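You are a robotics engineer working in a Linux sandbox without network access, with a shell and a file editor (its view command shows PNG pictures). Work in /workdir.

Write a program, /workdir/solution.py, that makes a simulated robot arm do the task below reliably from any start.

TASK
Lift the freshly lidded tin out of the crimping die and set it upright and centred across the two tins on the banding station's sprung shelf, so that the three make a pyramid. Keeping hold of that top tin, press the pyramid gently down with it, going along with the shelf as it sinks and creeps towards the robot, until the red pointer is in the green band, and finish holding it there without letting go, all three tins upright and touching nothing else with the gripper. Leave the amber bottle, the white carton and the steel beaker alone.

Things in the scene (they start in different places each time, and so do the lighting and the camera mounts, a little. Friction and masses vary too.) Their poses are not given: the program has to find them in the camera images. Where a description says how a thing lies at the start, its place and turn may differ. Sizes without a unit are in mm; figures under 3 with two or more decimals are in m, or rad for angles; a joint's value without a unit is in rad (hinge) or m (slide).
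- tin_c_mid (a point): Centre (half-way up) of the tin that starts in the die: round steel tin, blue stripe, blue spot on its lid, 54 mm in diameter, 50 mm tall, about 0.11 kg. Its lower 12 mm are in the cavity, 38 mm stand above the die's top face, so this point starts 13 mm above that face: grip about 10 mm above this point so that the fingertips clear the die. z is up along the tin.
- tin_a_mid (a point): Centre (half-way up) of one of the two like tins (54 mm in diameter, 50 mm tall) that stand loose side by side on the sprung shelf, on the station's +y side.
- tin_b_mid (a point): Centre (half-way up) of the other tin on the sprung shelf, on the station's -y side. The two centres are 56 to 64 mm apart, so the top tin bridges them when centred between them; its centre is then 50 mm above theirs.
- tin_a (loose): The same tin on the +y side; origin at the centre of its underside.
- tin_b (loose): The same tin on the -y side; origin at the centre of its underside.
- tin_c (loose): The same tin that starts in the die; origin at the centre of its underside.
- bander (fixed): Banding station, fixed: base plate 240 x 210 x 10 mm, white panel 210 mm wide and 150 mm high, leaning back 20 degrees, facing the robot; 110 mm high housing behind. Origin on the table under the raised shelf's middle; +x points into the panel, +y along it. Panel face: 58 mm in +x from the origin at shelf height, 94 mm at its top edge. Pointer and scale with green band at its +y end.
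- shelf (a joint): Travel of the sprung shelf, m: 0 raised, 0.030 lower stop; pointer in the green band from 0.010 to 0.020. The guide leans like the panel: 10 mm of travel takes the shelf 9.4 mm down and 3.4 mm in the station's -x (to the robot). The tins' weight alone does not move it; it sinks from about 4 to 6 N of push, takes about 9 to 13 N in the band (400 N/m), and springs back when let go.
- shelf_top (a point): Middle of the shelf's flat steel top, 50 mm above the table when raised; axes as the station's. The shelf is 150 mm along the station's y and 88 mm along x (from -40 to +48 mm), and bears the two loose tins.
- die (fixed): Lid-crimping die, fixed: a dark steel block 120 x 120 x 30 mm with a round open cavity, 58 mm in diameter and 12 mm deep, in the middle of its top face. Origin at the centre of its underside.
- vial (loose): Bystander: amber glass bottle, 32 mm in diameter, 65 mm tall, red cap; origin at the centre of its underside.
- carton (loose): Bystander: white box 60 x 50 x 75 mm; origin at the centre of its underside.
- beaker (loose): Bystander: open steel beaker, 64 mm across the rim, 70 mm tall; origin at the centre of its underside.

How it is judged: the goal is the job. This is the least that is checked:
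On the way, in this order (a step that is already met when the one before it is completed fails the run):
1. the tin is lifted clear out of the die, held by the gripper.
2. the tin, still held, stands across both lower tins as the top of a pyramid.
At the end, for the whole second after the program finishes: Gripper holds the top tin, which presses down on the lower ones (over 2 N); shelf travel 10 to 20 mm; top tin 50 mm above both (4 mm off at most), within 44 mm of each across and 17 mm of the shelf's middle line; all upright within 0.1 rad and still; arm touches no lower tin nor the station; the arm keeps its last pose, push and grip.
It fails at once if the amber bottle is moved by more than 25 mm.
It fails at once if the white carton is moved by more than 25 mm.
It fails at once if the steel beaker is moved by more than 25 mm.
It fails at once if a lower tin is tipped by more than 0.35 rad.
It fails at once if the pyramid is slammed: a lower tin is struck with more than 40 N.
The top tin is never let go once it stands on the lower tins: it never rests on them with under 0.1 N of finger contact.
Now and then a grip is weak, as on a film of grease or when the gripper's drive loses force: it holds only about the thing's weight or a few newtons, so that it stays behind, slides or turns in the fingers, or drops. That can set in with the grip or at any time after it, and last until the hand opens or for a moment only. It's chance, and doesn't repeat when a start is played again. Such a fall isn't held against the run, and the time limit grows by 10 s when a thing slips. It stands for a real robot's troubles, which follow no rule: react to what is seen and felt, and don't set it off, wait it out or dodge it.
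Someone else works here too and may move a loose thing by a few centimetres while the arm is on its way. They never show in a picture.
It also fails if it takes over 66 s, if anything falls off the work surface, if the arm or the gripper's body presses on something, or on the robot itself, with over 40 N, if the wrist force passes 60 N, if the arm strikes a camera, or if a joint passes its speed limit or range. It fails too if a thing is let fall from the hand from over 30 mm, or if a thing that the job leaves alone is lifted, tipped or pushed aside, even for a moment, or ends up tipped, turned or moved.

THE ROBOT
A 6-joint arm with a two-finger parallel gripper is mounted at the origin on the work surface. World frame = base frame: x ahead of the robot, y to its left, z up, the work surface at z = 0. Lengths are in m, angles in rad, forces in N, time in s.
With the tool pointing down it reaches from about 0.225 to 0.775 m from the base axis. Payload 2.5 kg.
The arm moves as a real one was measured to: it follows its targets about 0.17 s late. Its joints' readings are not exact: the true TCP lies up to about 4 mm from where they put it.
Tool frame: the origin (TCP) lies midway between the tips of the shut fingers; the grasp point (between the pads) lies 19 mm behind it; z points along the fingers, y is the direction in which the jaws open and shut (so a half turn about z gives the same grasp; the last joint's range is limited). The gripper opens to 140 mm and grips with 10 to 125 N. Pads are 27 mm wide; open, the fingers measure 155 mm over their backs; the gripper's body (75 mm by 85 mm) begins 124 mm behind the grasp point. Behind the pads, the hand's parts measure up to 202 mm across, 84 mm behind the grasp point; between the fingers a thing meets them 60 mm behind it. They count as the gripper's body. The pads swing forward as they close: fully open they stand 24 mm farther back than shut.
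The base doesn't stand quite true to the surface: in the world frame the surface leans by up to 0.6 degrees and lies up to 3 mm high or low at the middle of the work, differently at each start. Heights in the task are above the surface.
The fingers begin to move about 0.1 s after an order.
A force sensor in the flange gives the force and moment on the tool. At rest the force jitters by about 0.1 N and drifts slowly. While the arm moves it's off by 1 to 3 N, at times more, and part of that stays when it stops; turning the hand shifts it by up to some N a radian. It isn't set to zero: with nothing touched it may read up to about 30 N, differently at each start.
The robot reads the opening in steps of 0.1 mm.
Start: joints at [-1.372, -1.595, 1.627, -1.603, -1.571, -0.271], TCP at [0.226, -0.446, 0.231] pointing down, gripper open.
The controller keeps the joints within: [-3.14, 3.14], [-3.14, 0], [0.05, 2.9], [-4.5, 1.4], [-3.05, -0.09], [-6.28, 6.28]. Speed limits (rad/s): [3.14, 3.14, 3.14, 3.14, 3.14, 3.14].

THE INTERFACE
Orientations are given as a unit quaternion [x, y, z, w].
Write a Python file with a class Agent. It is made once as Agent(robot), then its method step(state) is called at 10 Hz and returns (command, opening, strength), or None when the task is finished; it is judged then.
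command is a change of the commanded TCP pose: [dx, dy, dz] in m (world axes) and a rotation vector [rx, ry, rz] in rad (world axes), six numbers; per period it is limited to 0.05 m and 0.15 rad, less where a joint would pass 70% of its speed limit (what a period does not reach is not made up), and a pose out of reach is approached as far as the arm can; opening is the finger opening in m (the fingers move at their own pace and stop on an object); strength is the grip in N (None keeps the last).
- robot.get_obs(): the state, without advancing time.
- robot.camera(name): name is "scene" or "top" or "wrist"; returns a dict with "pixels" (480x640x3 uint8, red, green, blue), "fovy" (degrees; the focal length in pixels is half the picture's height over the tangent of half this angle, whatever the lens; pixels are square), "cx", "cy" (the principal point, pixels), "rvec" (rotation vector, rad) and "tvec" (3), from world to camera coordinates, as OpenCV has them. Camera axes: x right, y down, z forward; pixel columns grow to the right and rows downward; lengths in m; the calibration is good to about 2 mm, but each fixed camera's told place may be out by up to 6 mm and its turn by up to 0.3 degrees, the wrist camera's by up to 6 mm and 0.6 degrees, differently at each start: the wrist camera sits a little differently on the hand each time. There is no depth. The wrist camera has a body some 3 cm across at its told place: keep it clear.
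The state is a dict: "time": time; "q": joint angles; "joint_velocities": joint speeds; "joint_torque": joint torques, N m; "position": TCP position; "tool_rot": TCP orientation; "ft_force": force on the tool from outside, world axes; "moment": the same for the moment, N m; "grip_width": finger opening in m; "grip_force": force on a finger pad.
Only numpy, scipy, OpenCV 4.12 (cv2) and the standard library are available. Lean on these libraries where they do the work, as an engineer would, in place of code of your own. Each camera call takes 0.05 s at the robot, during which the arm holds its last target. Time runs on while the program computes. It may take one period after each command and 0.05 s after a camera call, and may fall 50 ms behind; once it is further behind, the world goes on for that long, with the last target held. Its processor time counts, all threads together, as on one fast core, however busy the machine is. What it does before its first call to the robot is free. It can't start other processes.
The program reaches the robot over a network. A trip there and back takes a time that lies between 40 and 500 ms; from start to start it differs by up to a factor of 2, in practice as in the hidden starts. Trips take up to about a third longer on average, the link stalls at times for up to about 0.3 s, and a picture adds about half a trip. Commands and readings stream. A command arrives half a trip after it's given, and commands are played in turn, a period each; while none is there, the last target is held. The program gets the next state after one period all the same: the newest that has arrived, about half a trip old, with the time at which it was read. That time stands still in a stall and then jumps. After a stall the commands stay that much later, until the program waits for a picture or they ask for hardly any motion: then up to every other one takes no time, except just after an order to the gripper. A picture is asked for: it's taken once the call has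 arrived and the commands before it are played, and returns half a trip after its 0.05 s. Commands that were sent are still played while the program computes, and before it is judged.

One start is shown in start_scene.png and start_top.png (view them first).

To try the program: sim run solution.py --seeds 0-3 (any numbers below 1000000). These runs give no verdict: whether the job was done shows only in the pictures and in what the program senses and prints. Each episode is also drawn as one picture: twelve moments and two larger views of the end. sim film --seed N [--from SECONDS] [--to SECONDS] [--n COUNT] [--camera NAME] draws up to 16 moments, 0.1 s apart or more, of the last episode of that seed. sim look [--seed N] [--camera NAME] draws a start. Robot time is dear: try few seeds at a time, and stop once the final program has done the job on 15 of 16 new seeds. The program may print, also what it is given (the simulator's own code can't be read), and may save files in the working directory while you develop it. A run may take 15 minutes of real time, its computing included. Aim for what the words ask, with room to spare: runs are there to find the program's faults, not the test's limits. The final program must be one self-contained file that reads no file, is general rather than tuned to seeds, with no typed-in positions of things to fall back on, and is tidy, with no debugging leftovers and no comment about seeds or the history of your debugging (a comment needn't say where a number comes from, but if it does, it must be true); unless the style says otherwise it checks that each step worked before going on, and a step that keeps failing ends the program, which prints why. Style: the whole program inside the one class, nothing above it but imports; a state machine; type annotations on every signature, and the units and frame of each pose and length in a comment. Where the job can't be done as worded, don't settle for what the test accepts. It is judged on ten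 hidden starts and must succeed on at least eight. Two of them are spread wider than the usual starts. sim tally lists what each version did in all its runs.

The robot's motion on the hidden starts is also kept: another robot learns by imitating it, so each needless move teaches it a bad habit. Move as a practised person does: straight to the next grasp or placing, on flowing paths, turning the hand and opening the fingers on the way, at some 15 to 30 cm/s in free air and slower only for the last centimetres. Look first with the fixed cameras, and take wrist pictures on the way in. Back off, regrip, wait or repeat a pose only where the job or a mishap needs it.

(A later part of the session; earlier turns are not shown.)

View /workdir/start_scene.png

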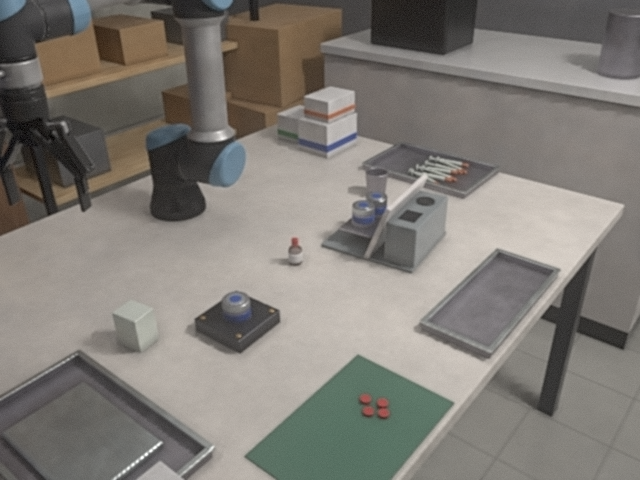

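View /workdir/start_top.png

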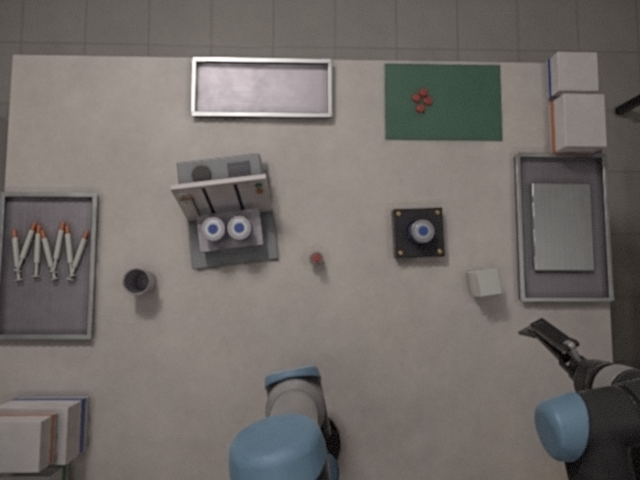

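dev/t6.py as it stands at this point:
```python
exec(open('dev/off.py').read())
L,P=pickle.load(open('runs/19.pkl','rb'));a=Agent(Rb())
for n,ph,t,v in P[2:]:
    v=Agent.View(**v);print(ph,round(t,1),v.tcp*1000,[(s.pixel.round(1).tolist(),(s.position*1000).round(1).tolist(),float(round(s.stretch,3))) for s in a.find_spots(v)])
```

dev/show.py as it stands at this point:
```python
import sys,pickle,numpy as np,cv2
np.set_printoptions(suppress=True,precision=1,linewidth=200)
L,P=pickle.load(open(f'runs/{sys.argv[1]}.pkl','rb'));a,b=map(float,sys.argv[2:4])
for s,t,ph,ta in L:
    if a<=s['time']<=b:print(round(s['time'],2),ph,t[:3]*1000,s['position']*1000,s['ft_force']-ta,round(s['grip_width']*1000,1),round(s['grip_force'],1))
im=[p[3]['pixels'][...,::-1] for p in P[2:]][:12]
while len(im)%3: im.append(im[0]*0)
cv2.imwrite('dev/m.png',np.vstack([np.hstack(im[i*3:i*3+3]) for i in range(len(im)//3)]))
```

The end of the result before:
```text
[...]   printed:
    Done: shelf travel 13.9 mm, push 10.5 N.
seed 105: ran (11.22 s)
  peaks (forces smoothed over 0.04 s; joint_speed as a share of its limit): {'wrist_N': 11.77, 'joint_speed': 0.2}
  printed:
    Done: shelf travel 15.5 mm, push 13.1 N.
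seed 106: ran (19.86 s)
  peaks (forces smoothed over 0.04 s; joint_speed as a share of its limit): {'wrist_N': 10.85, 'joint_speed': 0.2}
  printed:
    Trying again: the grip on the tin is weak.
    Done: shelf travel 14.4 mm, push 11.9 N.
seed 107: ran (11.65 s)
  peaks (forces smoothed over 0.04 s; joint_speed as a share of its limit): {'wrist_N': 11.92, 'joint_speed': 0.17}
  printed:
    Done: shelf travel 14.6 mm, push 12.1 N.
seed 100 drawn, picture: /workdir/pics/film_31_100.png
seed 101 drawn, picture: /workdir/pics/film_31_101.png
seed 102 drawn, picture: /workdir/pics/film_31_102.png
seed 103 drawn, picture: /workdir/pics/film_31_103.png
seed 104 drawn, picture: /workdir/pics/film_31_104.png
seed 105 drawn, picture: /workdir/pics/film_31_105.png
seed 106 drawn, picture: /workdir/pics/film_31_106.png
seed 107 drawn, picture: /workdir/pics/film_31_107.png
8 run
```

```bash
cd /workdir; sim film --seed 102 --from 4 --to 22 --n 16 --camera wrist; sim film --seed 106 --from 4 --to 19 --n 16 --camera wrist; grep -c "" solution.py; grep "    def " solution.py | sort | uniq -d
```

```text
picture: /workdir/pics/part_1_102.png
picture: /workdir/pics/part_2_106.png
842
```

View /workdir/pics/part_1_102.png

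View /workdir/pics/part_2_106.png

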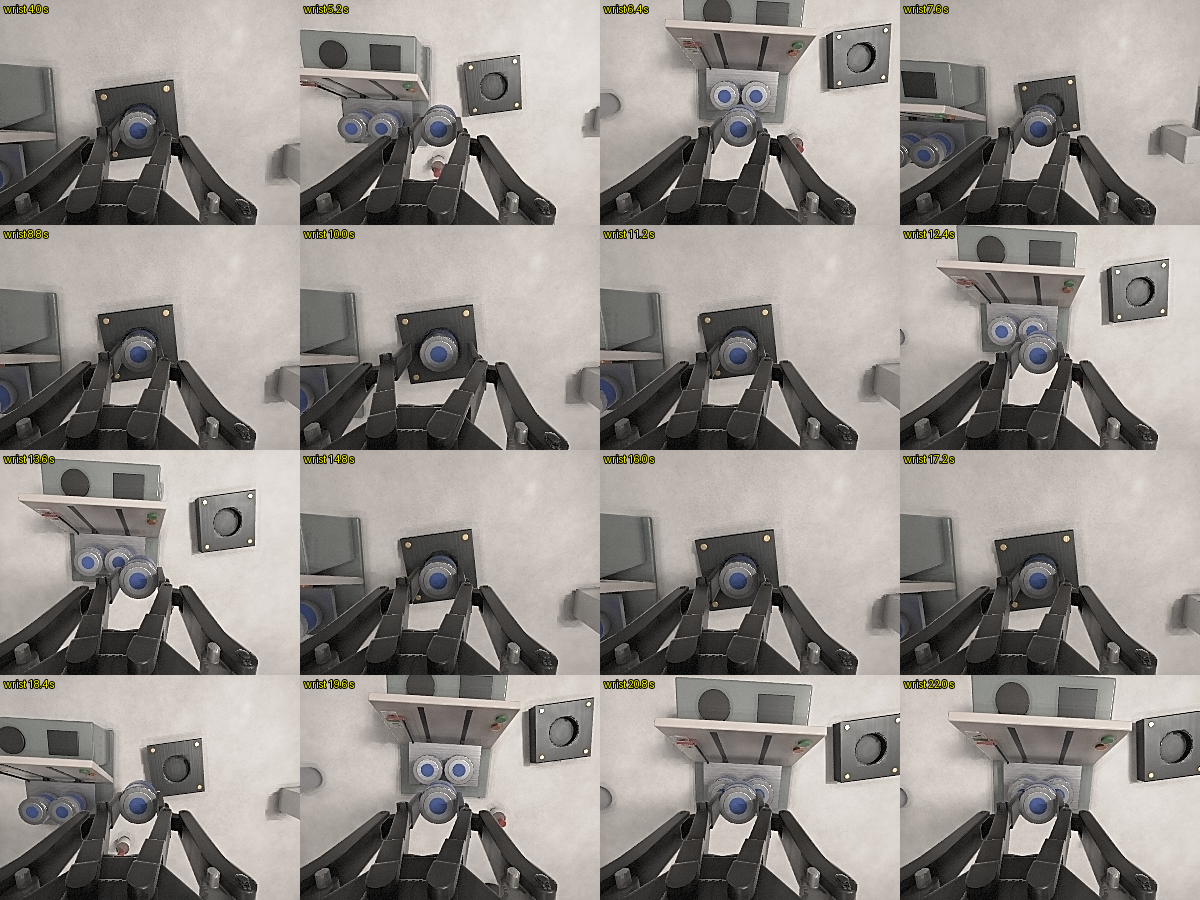

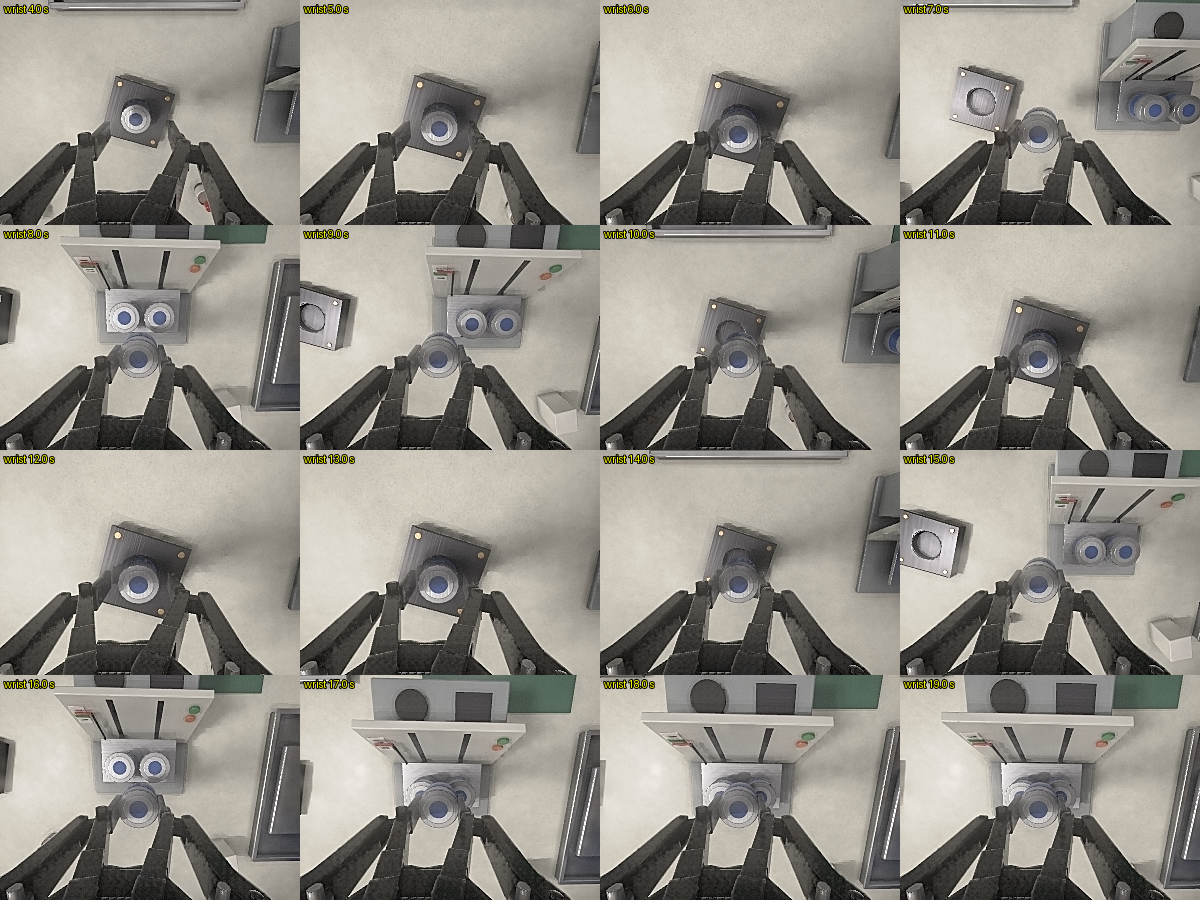

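```bash
cd /workdir; cat solution.py dev/wrap.py > dev/w.py; sim run dev/w.py --seeds 102,106 | grep -v drawn
```

```text
seed 102: ran (16.68 s)
  peaks (forces smoothed over 0.04 s; joint_speed as a share of its limit): {'wrist_N': 14.97, 'joint_speed': 0.19}
  printed:
    log 21
       row [424.7  96.  100. ] 56.9 -3.8
    0.0 sight [ 481.1 -164.9   68. ]
    2.41 descend (array([ 476.3, -166. ,   67.5]), array([ 476.9, -166.2,   67.5]))
    3.44 close 
    3.84 carry (0.05104, 61, array([-2.3,  0.4, 12.7]))
       held [  0.    0.  -19.7] False [np.float64(0.989), np.float64(1.033), np.float64(0.995), np.float64(1.006)]
    Trying again: the grip on the tin is weak.
    5.73 put_back 
    9.21 release 
    9.61 sight [ 476.9 -166.2   67.5]
    9.71 descend (array([ 476.7, -166.6,   66.8]), array([ 476.9, -166.2,   67.5]))
    10.25 close 
    10.65 carry (0.05104, 60, array([-1.5,  0.3, 10.3]))
       held [  0.3   0.1 -28.8] True [np.float64(0.985), np.float64(0.999), np.float64(1.007)]
       row [418.4  94.6  99.5] 56.6 -4.0
    12.55 press [418.1  94.7 120.7]
    14.98 verify 
       held [  0.4   0.1 -28.8] True [np.float64(0.986)]
       pointer 15.3 felt 14.2 contact [418.1  94.7 122.1]
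    Done: shelf travel 14.1 mm, push 11.0 N.
    15.08 None 
seed 106: ran (12.3 s)
  peaks (forces smoothed over 0.04 s; joint_speed as a share of its limit): {'wrist_N': 10.81, 'joint_speed': 0.2}
  printed:
    log 20
       row [ 590.5 -230.   100. ] 61.1 -0.5
    0.0 sight [597.9 139.9  68. ]
    3.71 descend (array([595.2, 147.5,  69.1]), array([595.7, 148.3,  69.1]))
    5.11 close 
    5.61 carry (0.05115, 61, array([-1.2, -0.4,  7.3]))
       held [  0.7   0.1 -29.8] True [np.float64(0.998), np.float64(1.003), np.float64(0.996)]
       row [ 591.5 -222.8  101.1] 60.9 -0.5
    7.82 press [ 590.8 -222.7  121.3]
    10.52 verify 
       held [  0.7   0.1 -30. ] True [np.float64(0.995)]
       pointer 14.6 felt 14.0 contact [ 590.8 -222.7  121.4]
    Done: shelf travel 14.6 mm, push 11.6 N.
    10.61 None 
2 run
```

```bash
cd /workdir; sed -i 's#runs/19.pkl#runs/21.pkl#' dev/t6.py; python3 dev/t6.py; python3 dev/show.py 21 3.5 6; python3 -c "
import cv2,numpy as np,pickle
a=pickle.load(open('runs/21.pkl','rb'))[1]
z=lambda p:cv2.resize(p[3]['pixels'][160:360,190:400,::-1],None,fx=4,fy=4,interpolation=cv2.INTER_CUBIC)
cv2.imwrite('dev/m.png',np.hstack([z(a[3]),z(a[5])]))"
```

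View /workdir/dev/m.png

```text
sight 2.4 [ 479.68 -166.41  112.6 ] [([12.5, 357.6], [417.8, 66.8, 97.4], 0.958), ([301.1, 255.6], [476.3, -166.0, 67.5], 0.991), ([94.7, 303.5], [462.3, -16.2, 108.4], 0.607)]
carry 5.7 [383.55  92.12 154.99] [([295.9, 277.0], [383.5, 92.1, 174.7], 0.989), ([316.4, 234.0], [344.3, 85.1, -150.8], 1.033), ([329.5, 208.4], [416.2, 66.3, 97.7], 0.995), ([261.6, 208.3], [419.9, 123.6, 95.5], 1.006)]
sight 9.7 [ 476.9  -166.16   47.72] [([296.7, 276.9], [476.7, -166.6, 66.8], 0.995)]
carry 12.6 [383.57  92.07 154.99] [([294.9, 281.3], [383.9, 92.0, 183.8], 0.985), ([329.4, 208.4], [416.1, 66.3, 97.1], 0.999), ([261.6, 208.3], [419.9, 123.6, 95.6], 1.007)]
verify 15.1 [413.76  95.37 108.75] [([295.0, 281.2], [414.0, 95.2, 137.6], 0.986)]
3.54 close [ 476.3 -166.    38.5] [ 476.4 -166.    48.4] [-0.6 -0.2 -0.2] 82.0 0.0
3.64 close [ 476.3 -166.    38.5] [ 476.2 -165.9   42.3] [-0.   0.6 -0.2] 82.0 0.0
3.74 close [ 476.3 -166.    38.5] [ 476.2 -165.9   39.7] [-0.8  0.6  0.2] 65.9 0.0
3.84 carry [ 476.3 -166.    41.4] [ 476.8 -166.3   39.5] [-2.3  0.4 12.7] 51.0 60.5
3.94 carry [ 476.3 -166.    49.8] [ 476.9 -166.4   39.5] [-2.6  1.1 15.2] 51.0 60.8
4.04 carry [ 476.3 -166.    64. ] [ 476.9 -166.4   39.5] [-1.7  0.2 11.1] 51.0 60.7
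4.11 carry [ 476.3 -166.    83.8] [ 476.6 -166.2   39.7] [-0.7 -0.1 -1. ] 51.0 59.7
4.24 carry [ 475.4 -163.7  108.7] [ 476.1 -165.8   44.7] [-0.2  0.9 -2. ] 51.0 59.7
4.34 carry [ 472.  -154.   131.9] [ 476.2 -165.9   54. ] [ 0.5  0.2 -1.4] 51.0 59.7
4.44 carry [ 465.7 -136.6  147.3] [ 476.2 -165.9   66.4] [-0.2 -0.8 -2.7] 51.0 59.7
4.54 carry [ 457.2 -113.   154.2] [ 476.2 -165.3   84.8] [-0.8  0.3 -1.5] 51.0 59.7
4.64 carry [448.3 -88.3 155. ] [ 475.  -161.6  107.1] [-0.2 -1.4 -1.8] 51.0 59.7
4.74 carry [439.4 -63.6 155. ] [ 471.6 -151.7  127.9] [ 1.  -0.7 -1. ] 51.0 59.7
4.84 carry [430.5 -39.  155. ] [ 465.7 -134.9  142.8] [ 0.6 -1.  -0.4] 51.0 59.7
4.94 carry [421.7 -14.3 155. ] [ 458.  -113.1  150.8] [ 0.1 -0.6 -0.7] 51.0 59.7
5.04 carry [412.8  10.4 155. ] [449.4 -89.3 153.8] [-1.3  0.1 -1.4] 52.6 26.0
5.14 carry [403.9  35.1 155. ] [440.7 -64.8 154.8] [0.  0.3 0.2] 53.5 6.9
5.24 carry [395.4  58.7 155. ] [431.8 -40.2 155. ] [ 1.6 -0.4 -1.6] 47.6 115.1
5.34 carry [388.7  77.4 155. ] [422.9 -15.5 155.1] [ 0.3  0.6 -1.3] 47.6 115.1
5.44 carry [383.9  90.6 155. ] [414.1   9.1 155.1] [-0.4  0.   0.9] 47.6 115.2
5.54 carry [381.   98.5 155. ] [405.3  33.4 155.1] [-1.3  1.4 -0.5] 47.6 115.2
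5.64 carry [380.  101.3 155. ] [397.2  55.7 155. ] [-0.7 -0.8 -0.5] 47.6 115.2
5.73 put_back [381.   98.7 155. ] [391.   72.6 155.1] [-0.   1.6 -0. ] 47.6 115.2
```

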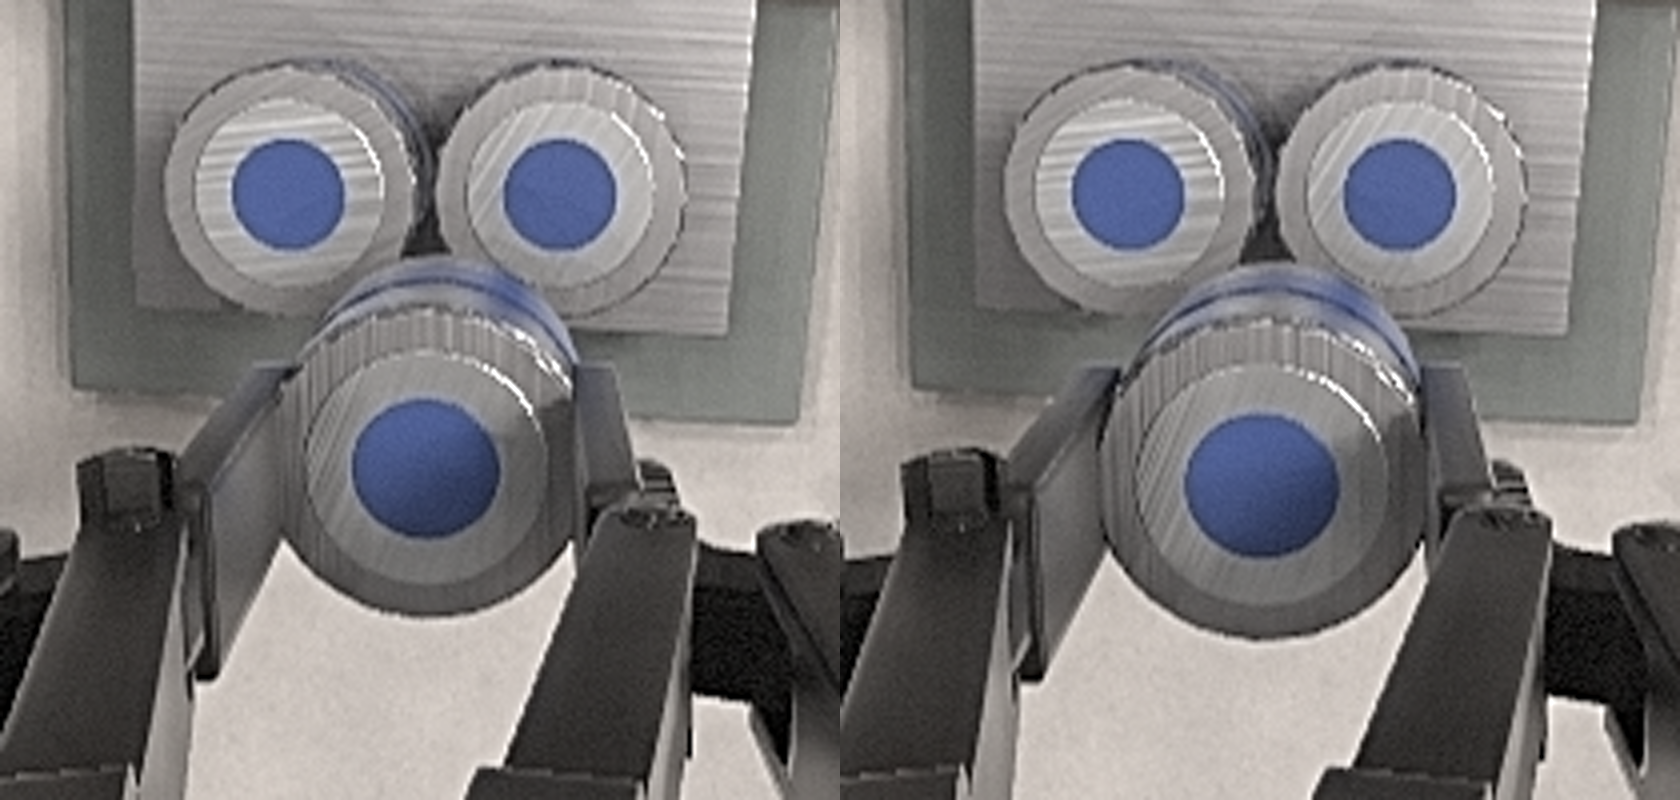

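```bash
cd /workdir; sim run solution.py --seeds 108-115 | grep -v drawn; python3 - <<'E'
import cv2,numpy as np,glob,pickle
im=[cv2.imread(sorted(glob.glob(f'pics/film_*_{s}.png'))[0])[675:,:600][40:400,60:540] for s in range(100,116)]
cv2.imwrite('dev/m.png',np.vstack([np.hstack(im[i*4:i*4+4]) for i in range(4)]))
for k in range(22):
    L,P=pickle.load(open(f'runs/{k}.pkl','rb'))
    print(k,[(round(s['time'],1),round(s['grip_force'])) for s,t,ph,_ in L if ph in('carry','press') and s['grip_force']<57 and s['position'][2]>.06][:4],end='; ')
E
sim tally
```

View /workdir/dev/m.png

```text
seed 108: ran (11.56 s)
  peaks (forces smoothed over 0.04 s; joint_speed as a share of its limit): {'wrist_N': 10.94, 'joint_speed': 0.16}
  printed:
    Done: shelf travel 14.0 mm, push 11.1 N.
seed 109: ran (23.67 s)
  peaks (forces smoothed over 0.04 s; joint_speed as a share of its limit): {'wrist_N': 10.03, 'joint_speed': 0.19}
  printed:
    Trying again: the grip on the tin is weak.
    Trying again: the tin leaves the fingers.
    Done: shelf travel 14.2 mm, push 10.7 N.
seed 110: ran (12.67 s)
  peaks (forces smoothed over 0.04 s; joint_speed as a share of its limit): {'wrist_N': 10.69, 'joint_speed': 0.24}
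  printed:
    Done: shelf travel 15.2 mm, push 11.6 N.
seed 111: ran (11.02 s)
  peaks (forces smoothed over 0.04 s; joint_speed as a share of its limit): {'wrist_N': 11.12, 'joint_speed': 0.19}
  printed:
    Done: shelf travel 14.3 mm, push 12.3 N.
seed 112: ran (12.27 s)
  peaks (forces smoothed over 0.04 s; joint_speed as a share of its limit): {'wrist_N': 11.8, 'joint_speed': 0.19}
  printed:
    Done: shelf travel 15.4 mm, push 12.2 N.
seed 113: ran (19.88 s)
  peaks (forces smoothed over 0.04 s; joint_speed as a share of its limit): {'wrist_N': 10.1, 'joint_speed': 0.21}
  printed:
    Trying again: the grip on the tin is weak.
    Done: shelf travel 14.7 mm, push 11.6 N.
seed 114: ran (17.33 s)
  peaks (forces smoothed over 0.04 s; joint_speed as a share of its limit): {'wrist_N': 9.94, 'joint_speed': 0.23}
  printed:
    Trying again: the tin leaves the fingers.
    Done: shelf travel 14.4 mm, push 11.4 N.
seed 115: ran (12.39 s)
  peaks (forces smoothed over 0.04 s; joint_speed as a share of its limit): {'wrist_N': 9.53, 'joint_speed': 0.23}
  printed:
    Done: shelf travel 14.1 mm, push 10.9 N.
8 run
0 [(6.1, 32), (6.2, 32), (6.3, 32), (6.4, 32)]; 1 []; 2 []; 3 []; 4 []; 5 []; 6 []; 7 []; 8 []; 9 []; 10 []; 11 [(5.5, 47), (5.7, 47), (5.8, 47), (5.8, 47)]; 12 [(6.1, 0), (6.2, 0), (6.3, 0), (6.4, 0)]; 13 [(6.9, 0), (7.0, 0), (7.1, 0)]; 14 [(10.2, 11), (10.3, 0), (10.4, 0), (10.5, 0)]; 15 [(20.2, 4), (20.3, 3), (20.4, 3), (20.5, 3)]; 16 [(11.1, 0), (11.2, 0), (11.3, 0), (11.4, 0)]; 17 []; 18 [(6.4, 0), (6.5, 0), (6.6, 0)]; 19 [(7.7, 0), (7.8, 0), (7.9, 0), (13.4, 46)]; 20 []; 21 [(5.0, 26), (5.1, 7)]; versions 1-2: 3 runs
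version 3, dev/w.py: 4 runs, on seeds 1-4; peak wrist force 10 N, highest fall 0 mm, largest shift of a thing to be left alone 0 mm
version 4, dev/w.py: 8 runs, on seeds 3,5-11; peak wrist force 12 N, highest fall 0 mm, largest shift of a thing to be left alone 0 mm
version 5, dev/w.py: 1 runs, on seeds 12; peak wrist force 10 N, highest fall 0 mm, largest shift of a thing to be left alone 0 mm
version 6, dev/w.py: 1 runs, on seeds 13; peak wrist force 9 N, highest fall 96 mm, largest shift of a thing to be left alone 0 mm
version 7, dev/w.py: 1 runs, on seeds 14; peak wrist force 10 N, highest fall 0 mm, largest shift of a thing to be left alone 0 mm
version 8, dev/w.py: 1 runs, on seeds 15; peak wrist force 10 N, highest fall 0 mm, largest shift of a thing to be left alone 0 mm
version 9, dev/w.py: 1 runs, on seeds 16; peak wrist force 10 N, highest fall 0 mm, largest shift of a thing to be left alone 0 mm
version 10, dev/w.py: 1 runs, on seeds 17; peak wrist force 10 N, highest fall 0 mm, largest shift of a thing to be left alone 0 mm
version 11, dev/w.py: 1 runs, on seeds 18; peak wrist force 11 N, highest fall 44 mm, largest shift of a thing to be left alone 0 mm
version 12, dev/w.py: 1 runs, on seeds 19; peak wrist force 18 N, highest fall 108 mm, largest shift of a thing to be left alone 0 mm
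version 13, solution.py as it stands: 16 runs, on seeds 100-115; peak wrist force 15 N, highest fall 0 mm, largest shift of a thing to be left alone 0 mm
version 14, dev/w.py: 2 runs, on seeds 102,106; peak wrist force 15 N, highest fall 0 mm, largest shift of a thing to be left alone 0 mm
```

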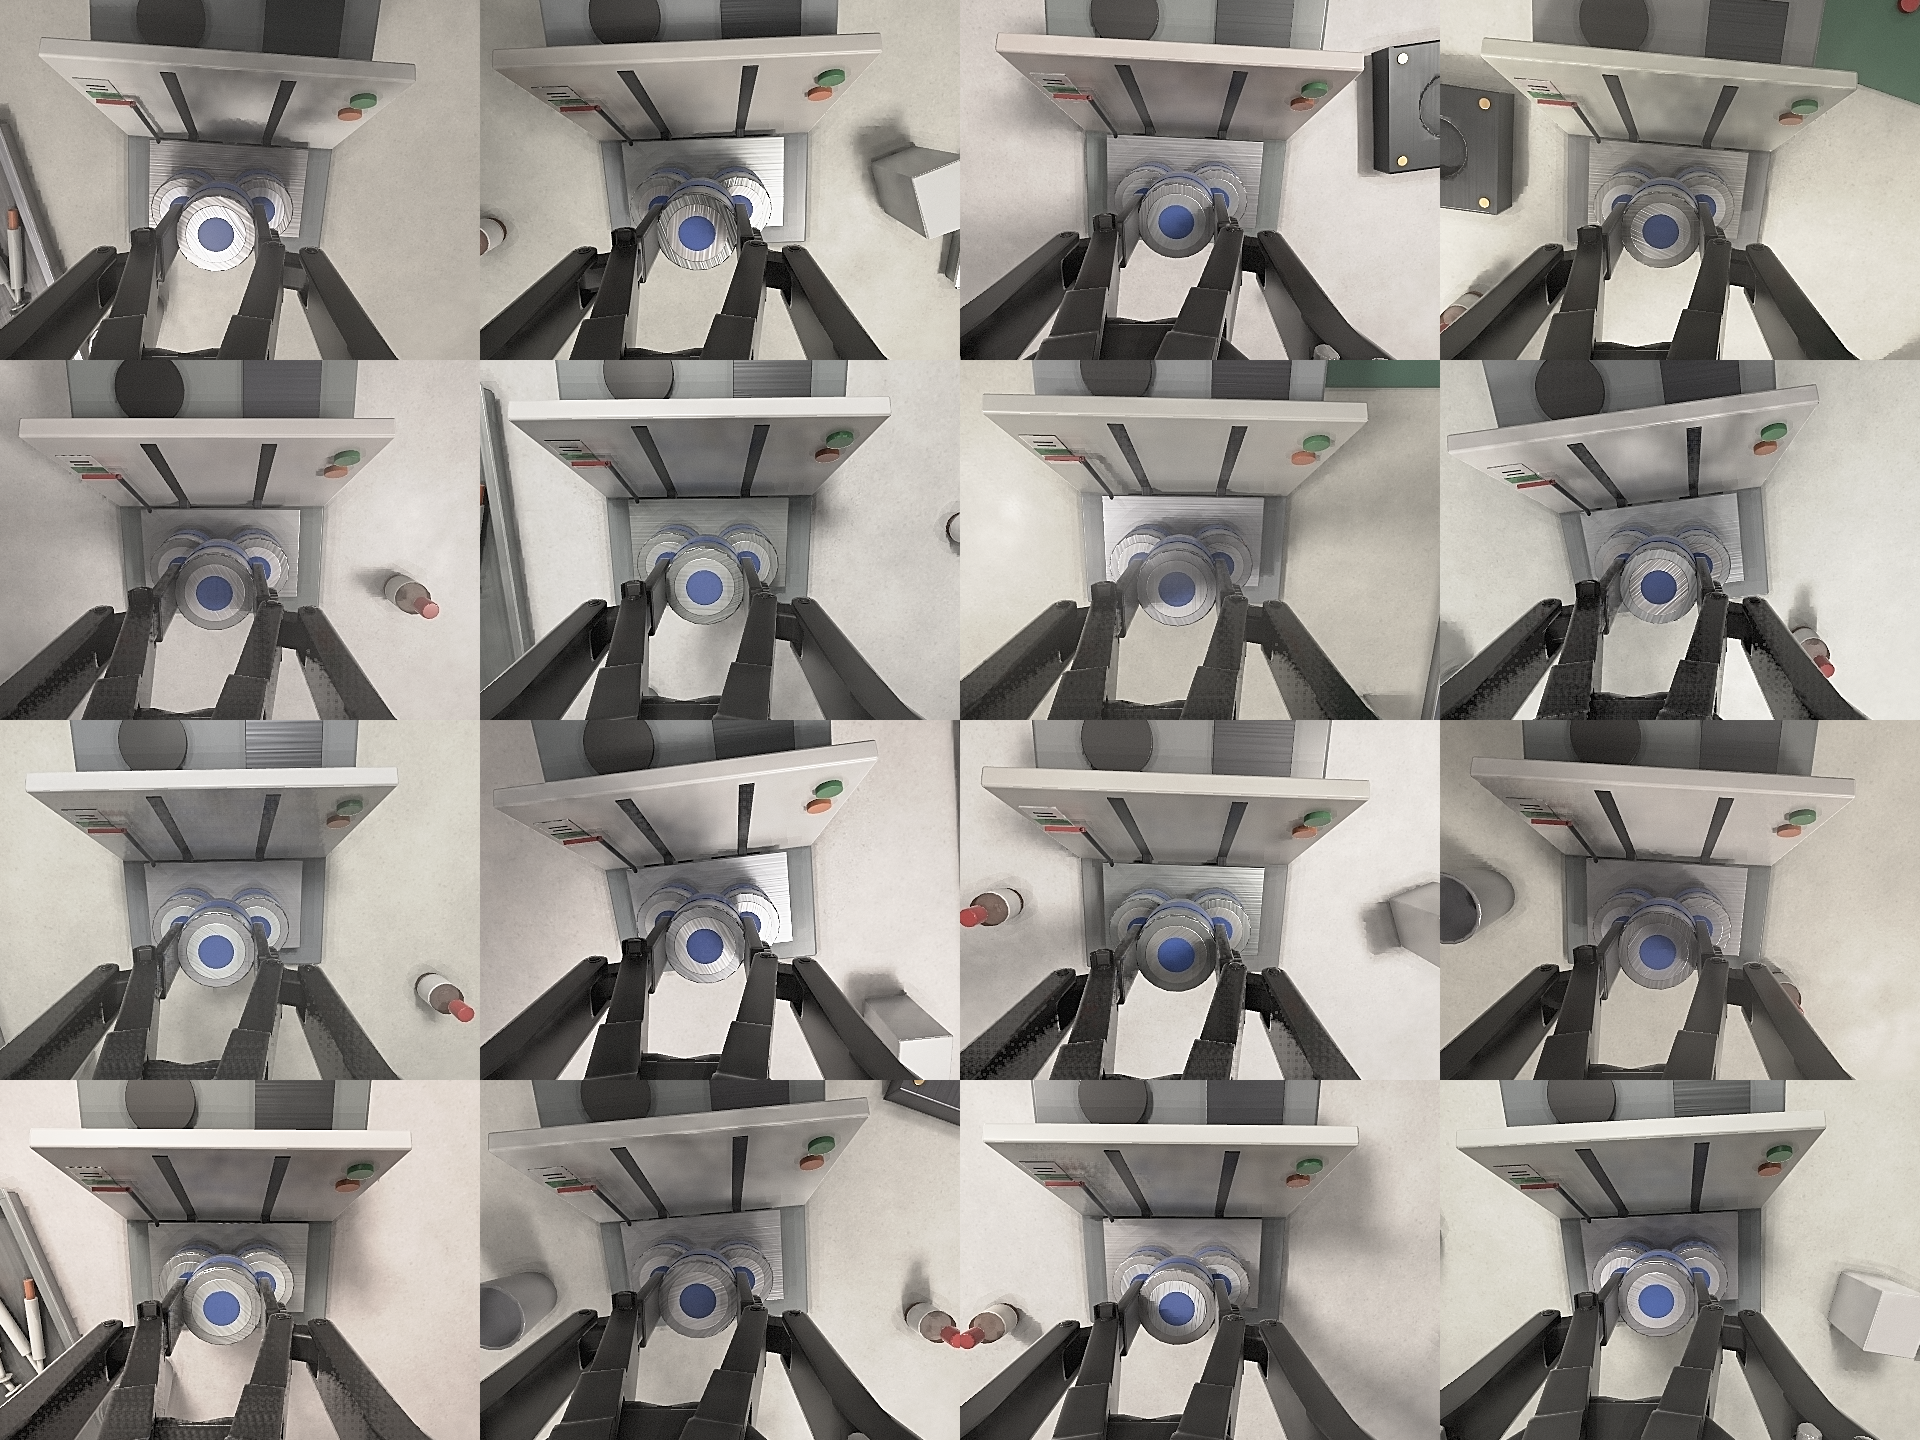

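```bash
cd /workdir; a=$(sim film --seed 109 --from 4 --to 19 --n 16 --camera wrist | awk '{print $2}'); b=$(sim film --seed 114 --from 4.5 --to 12 --n 16 --camera wrist| awk '{print $2}');  c=$(sim film --seed 113 --from 4.5 --to 16 --n 16 --camera wrist| awk '{print $2}'); python3 -c "
import cv2,numpy as np
cv2.imwrite('dev/m.png',np.vstack([cv2.imread(f) for f in ('$a','$b','$c')]))"
```

View /workdir/dev/m.png

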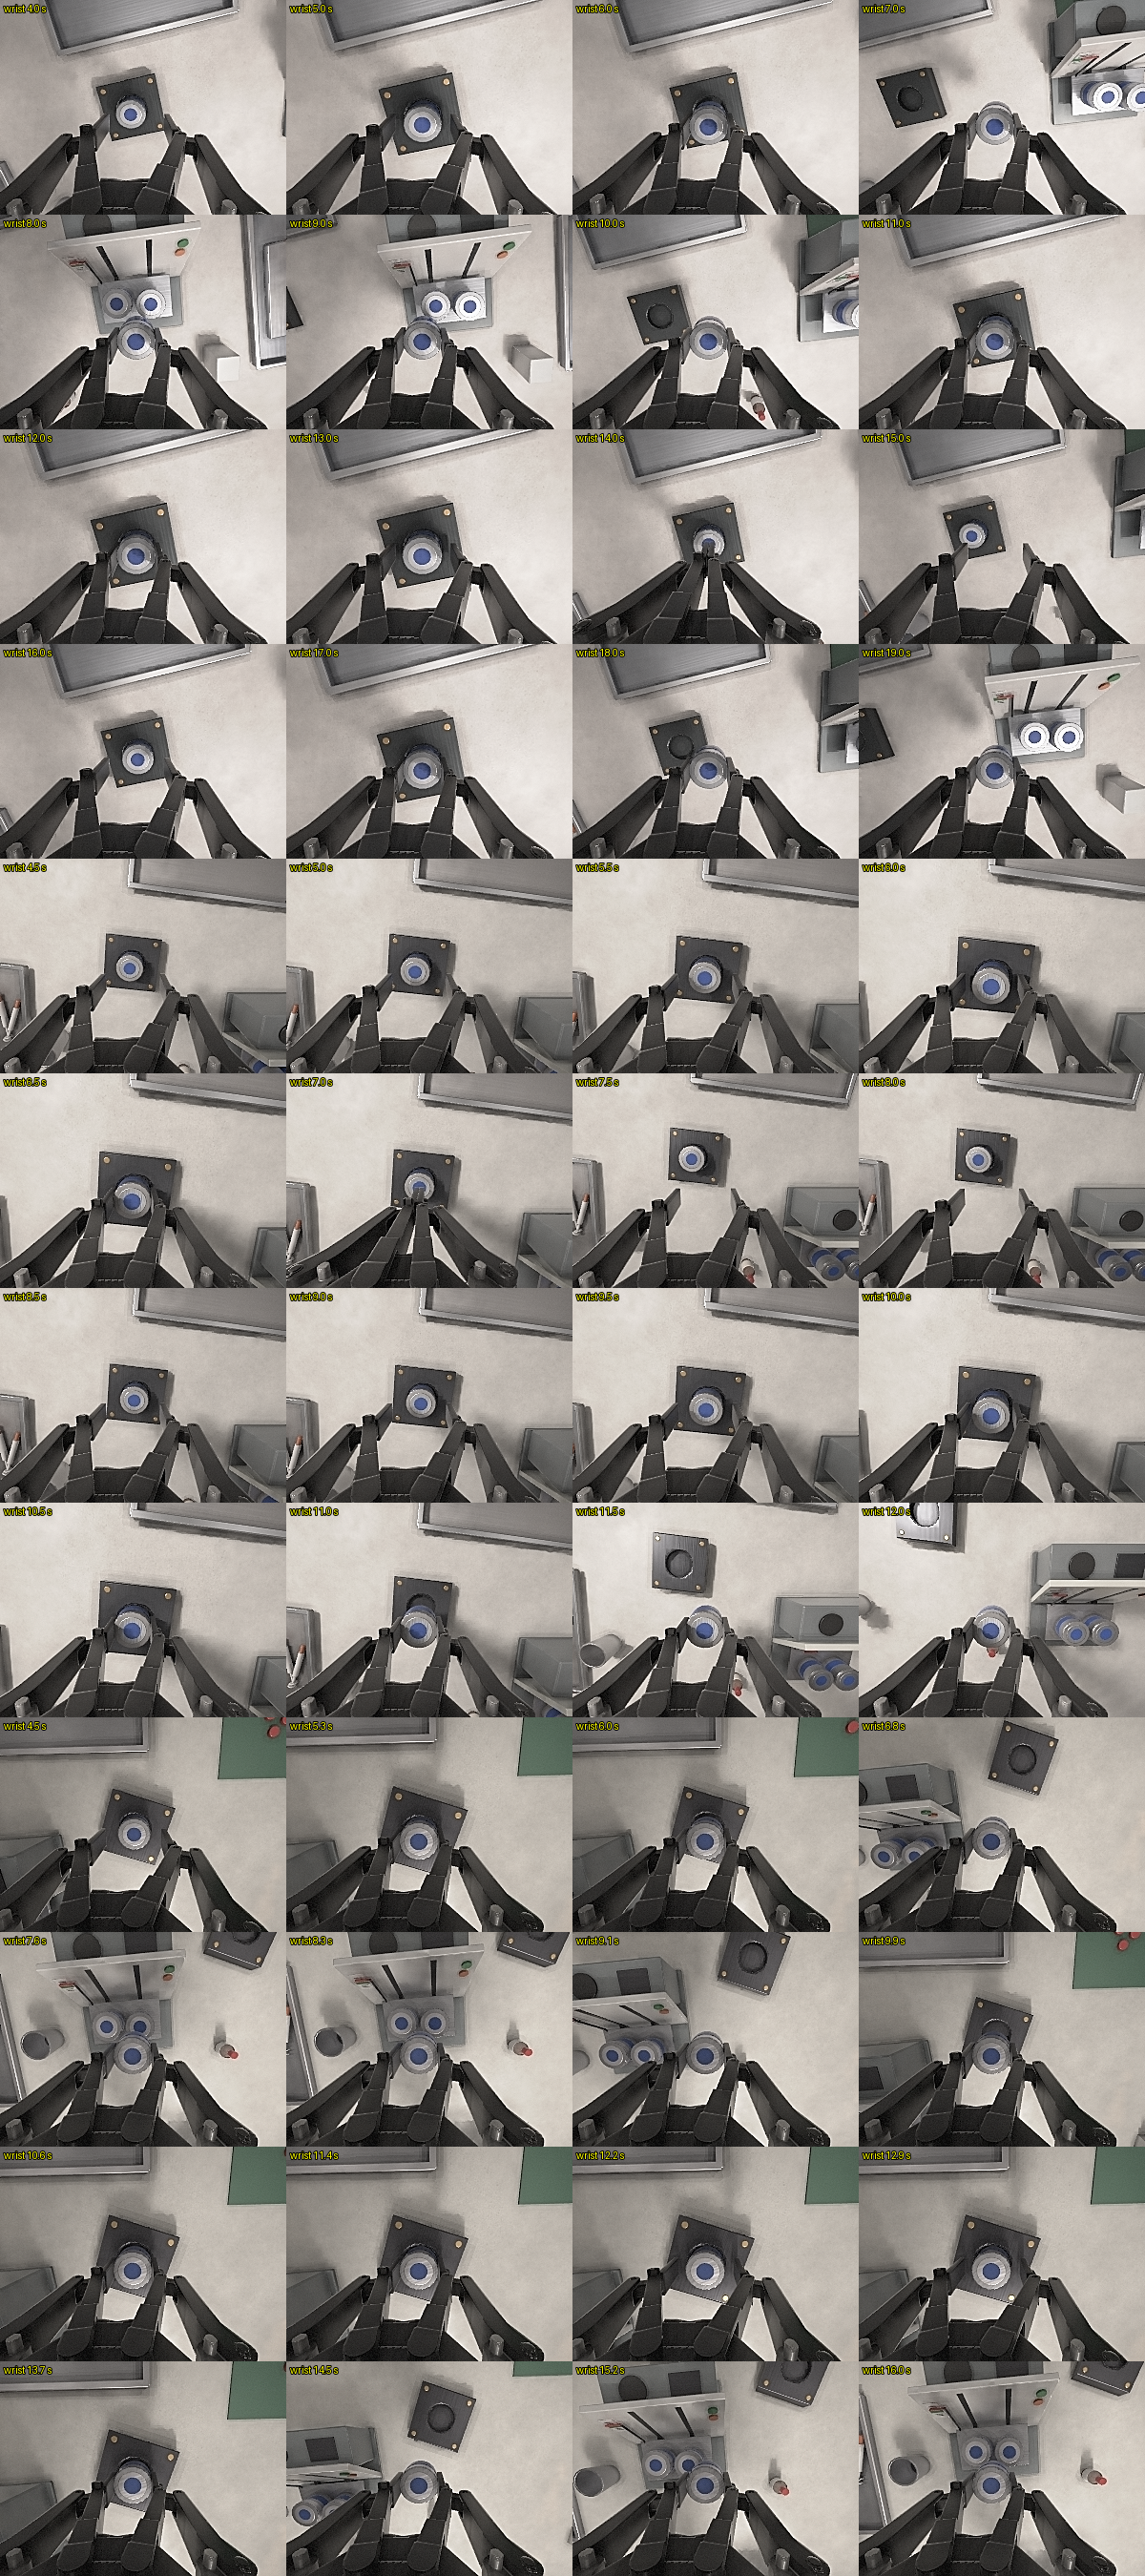

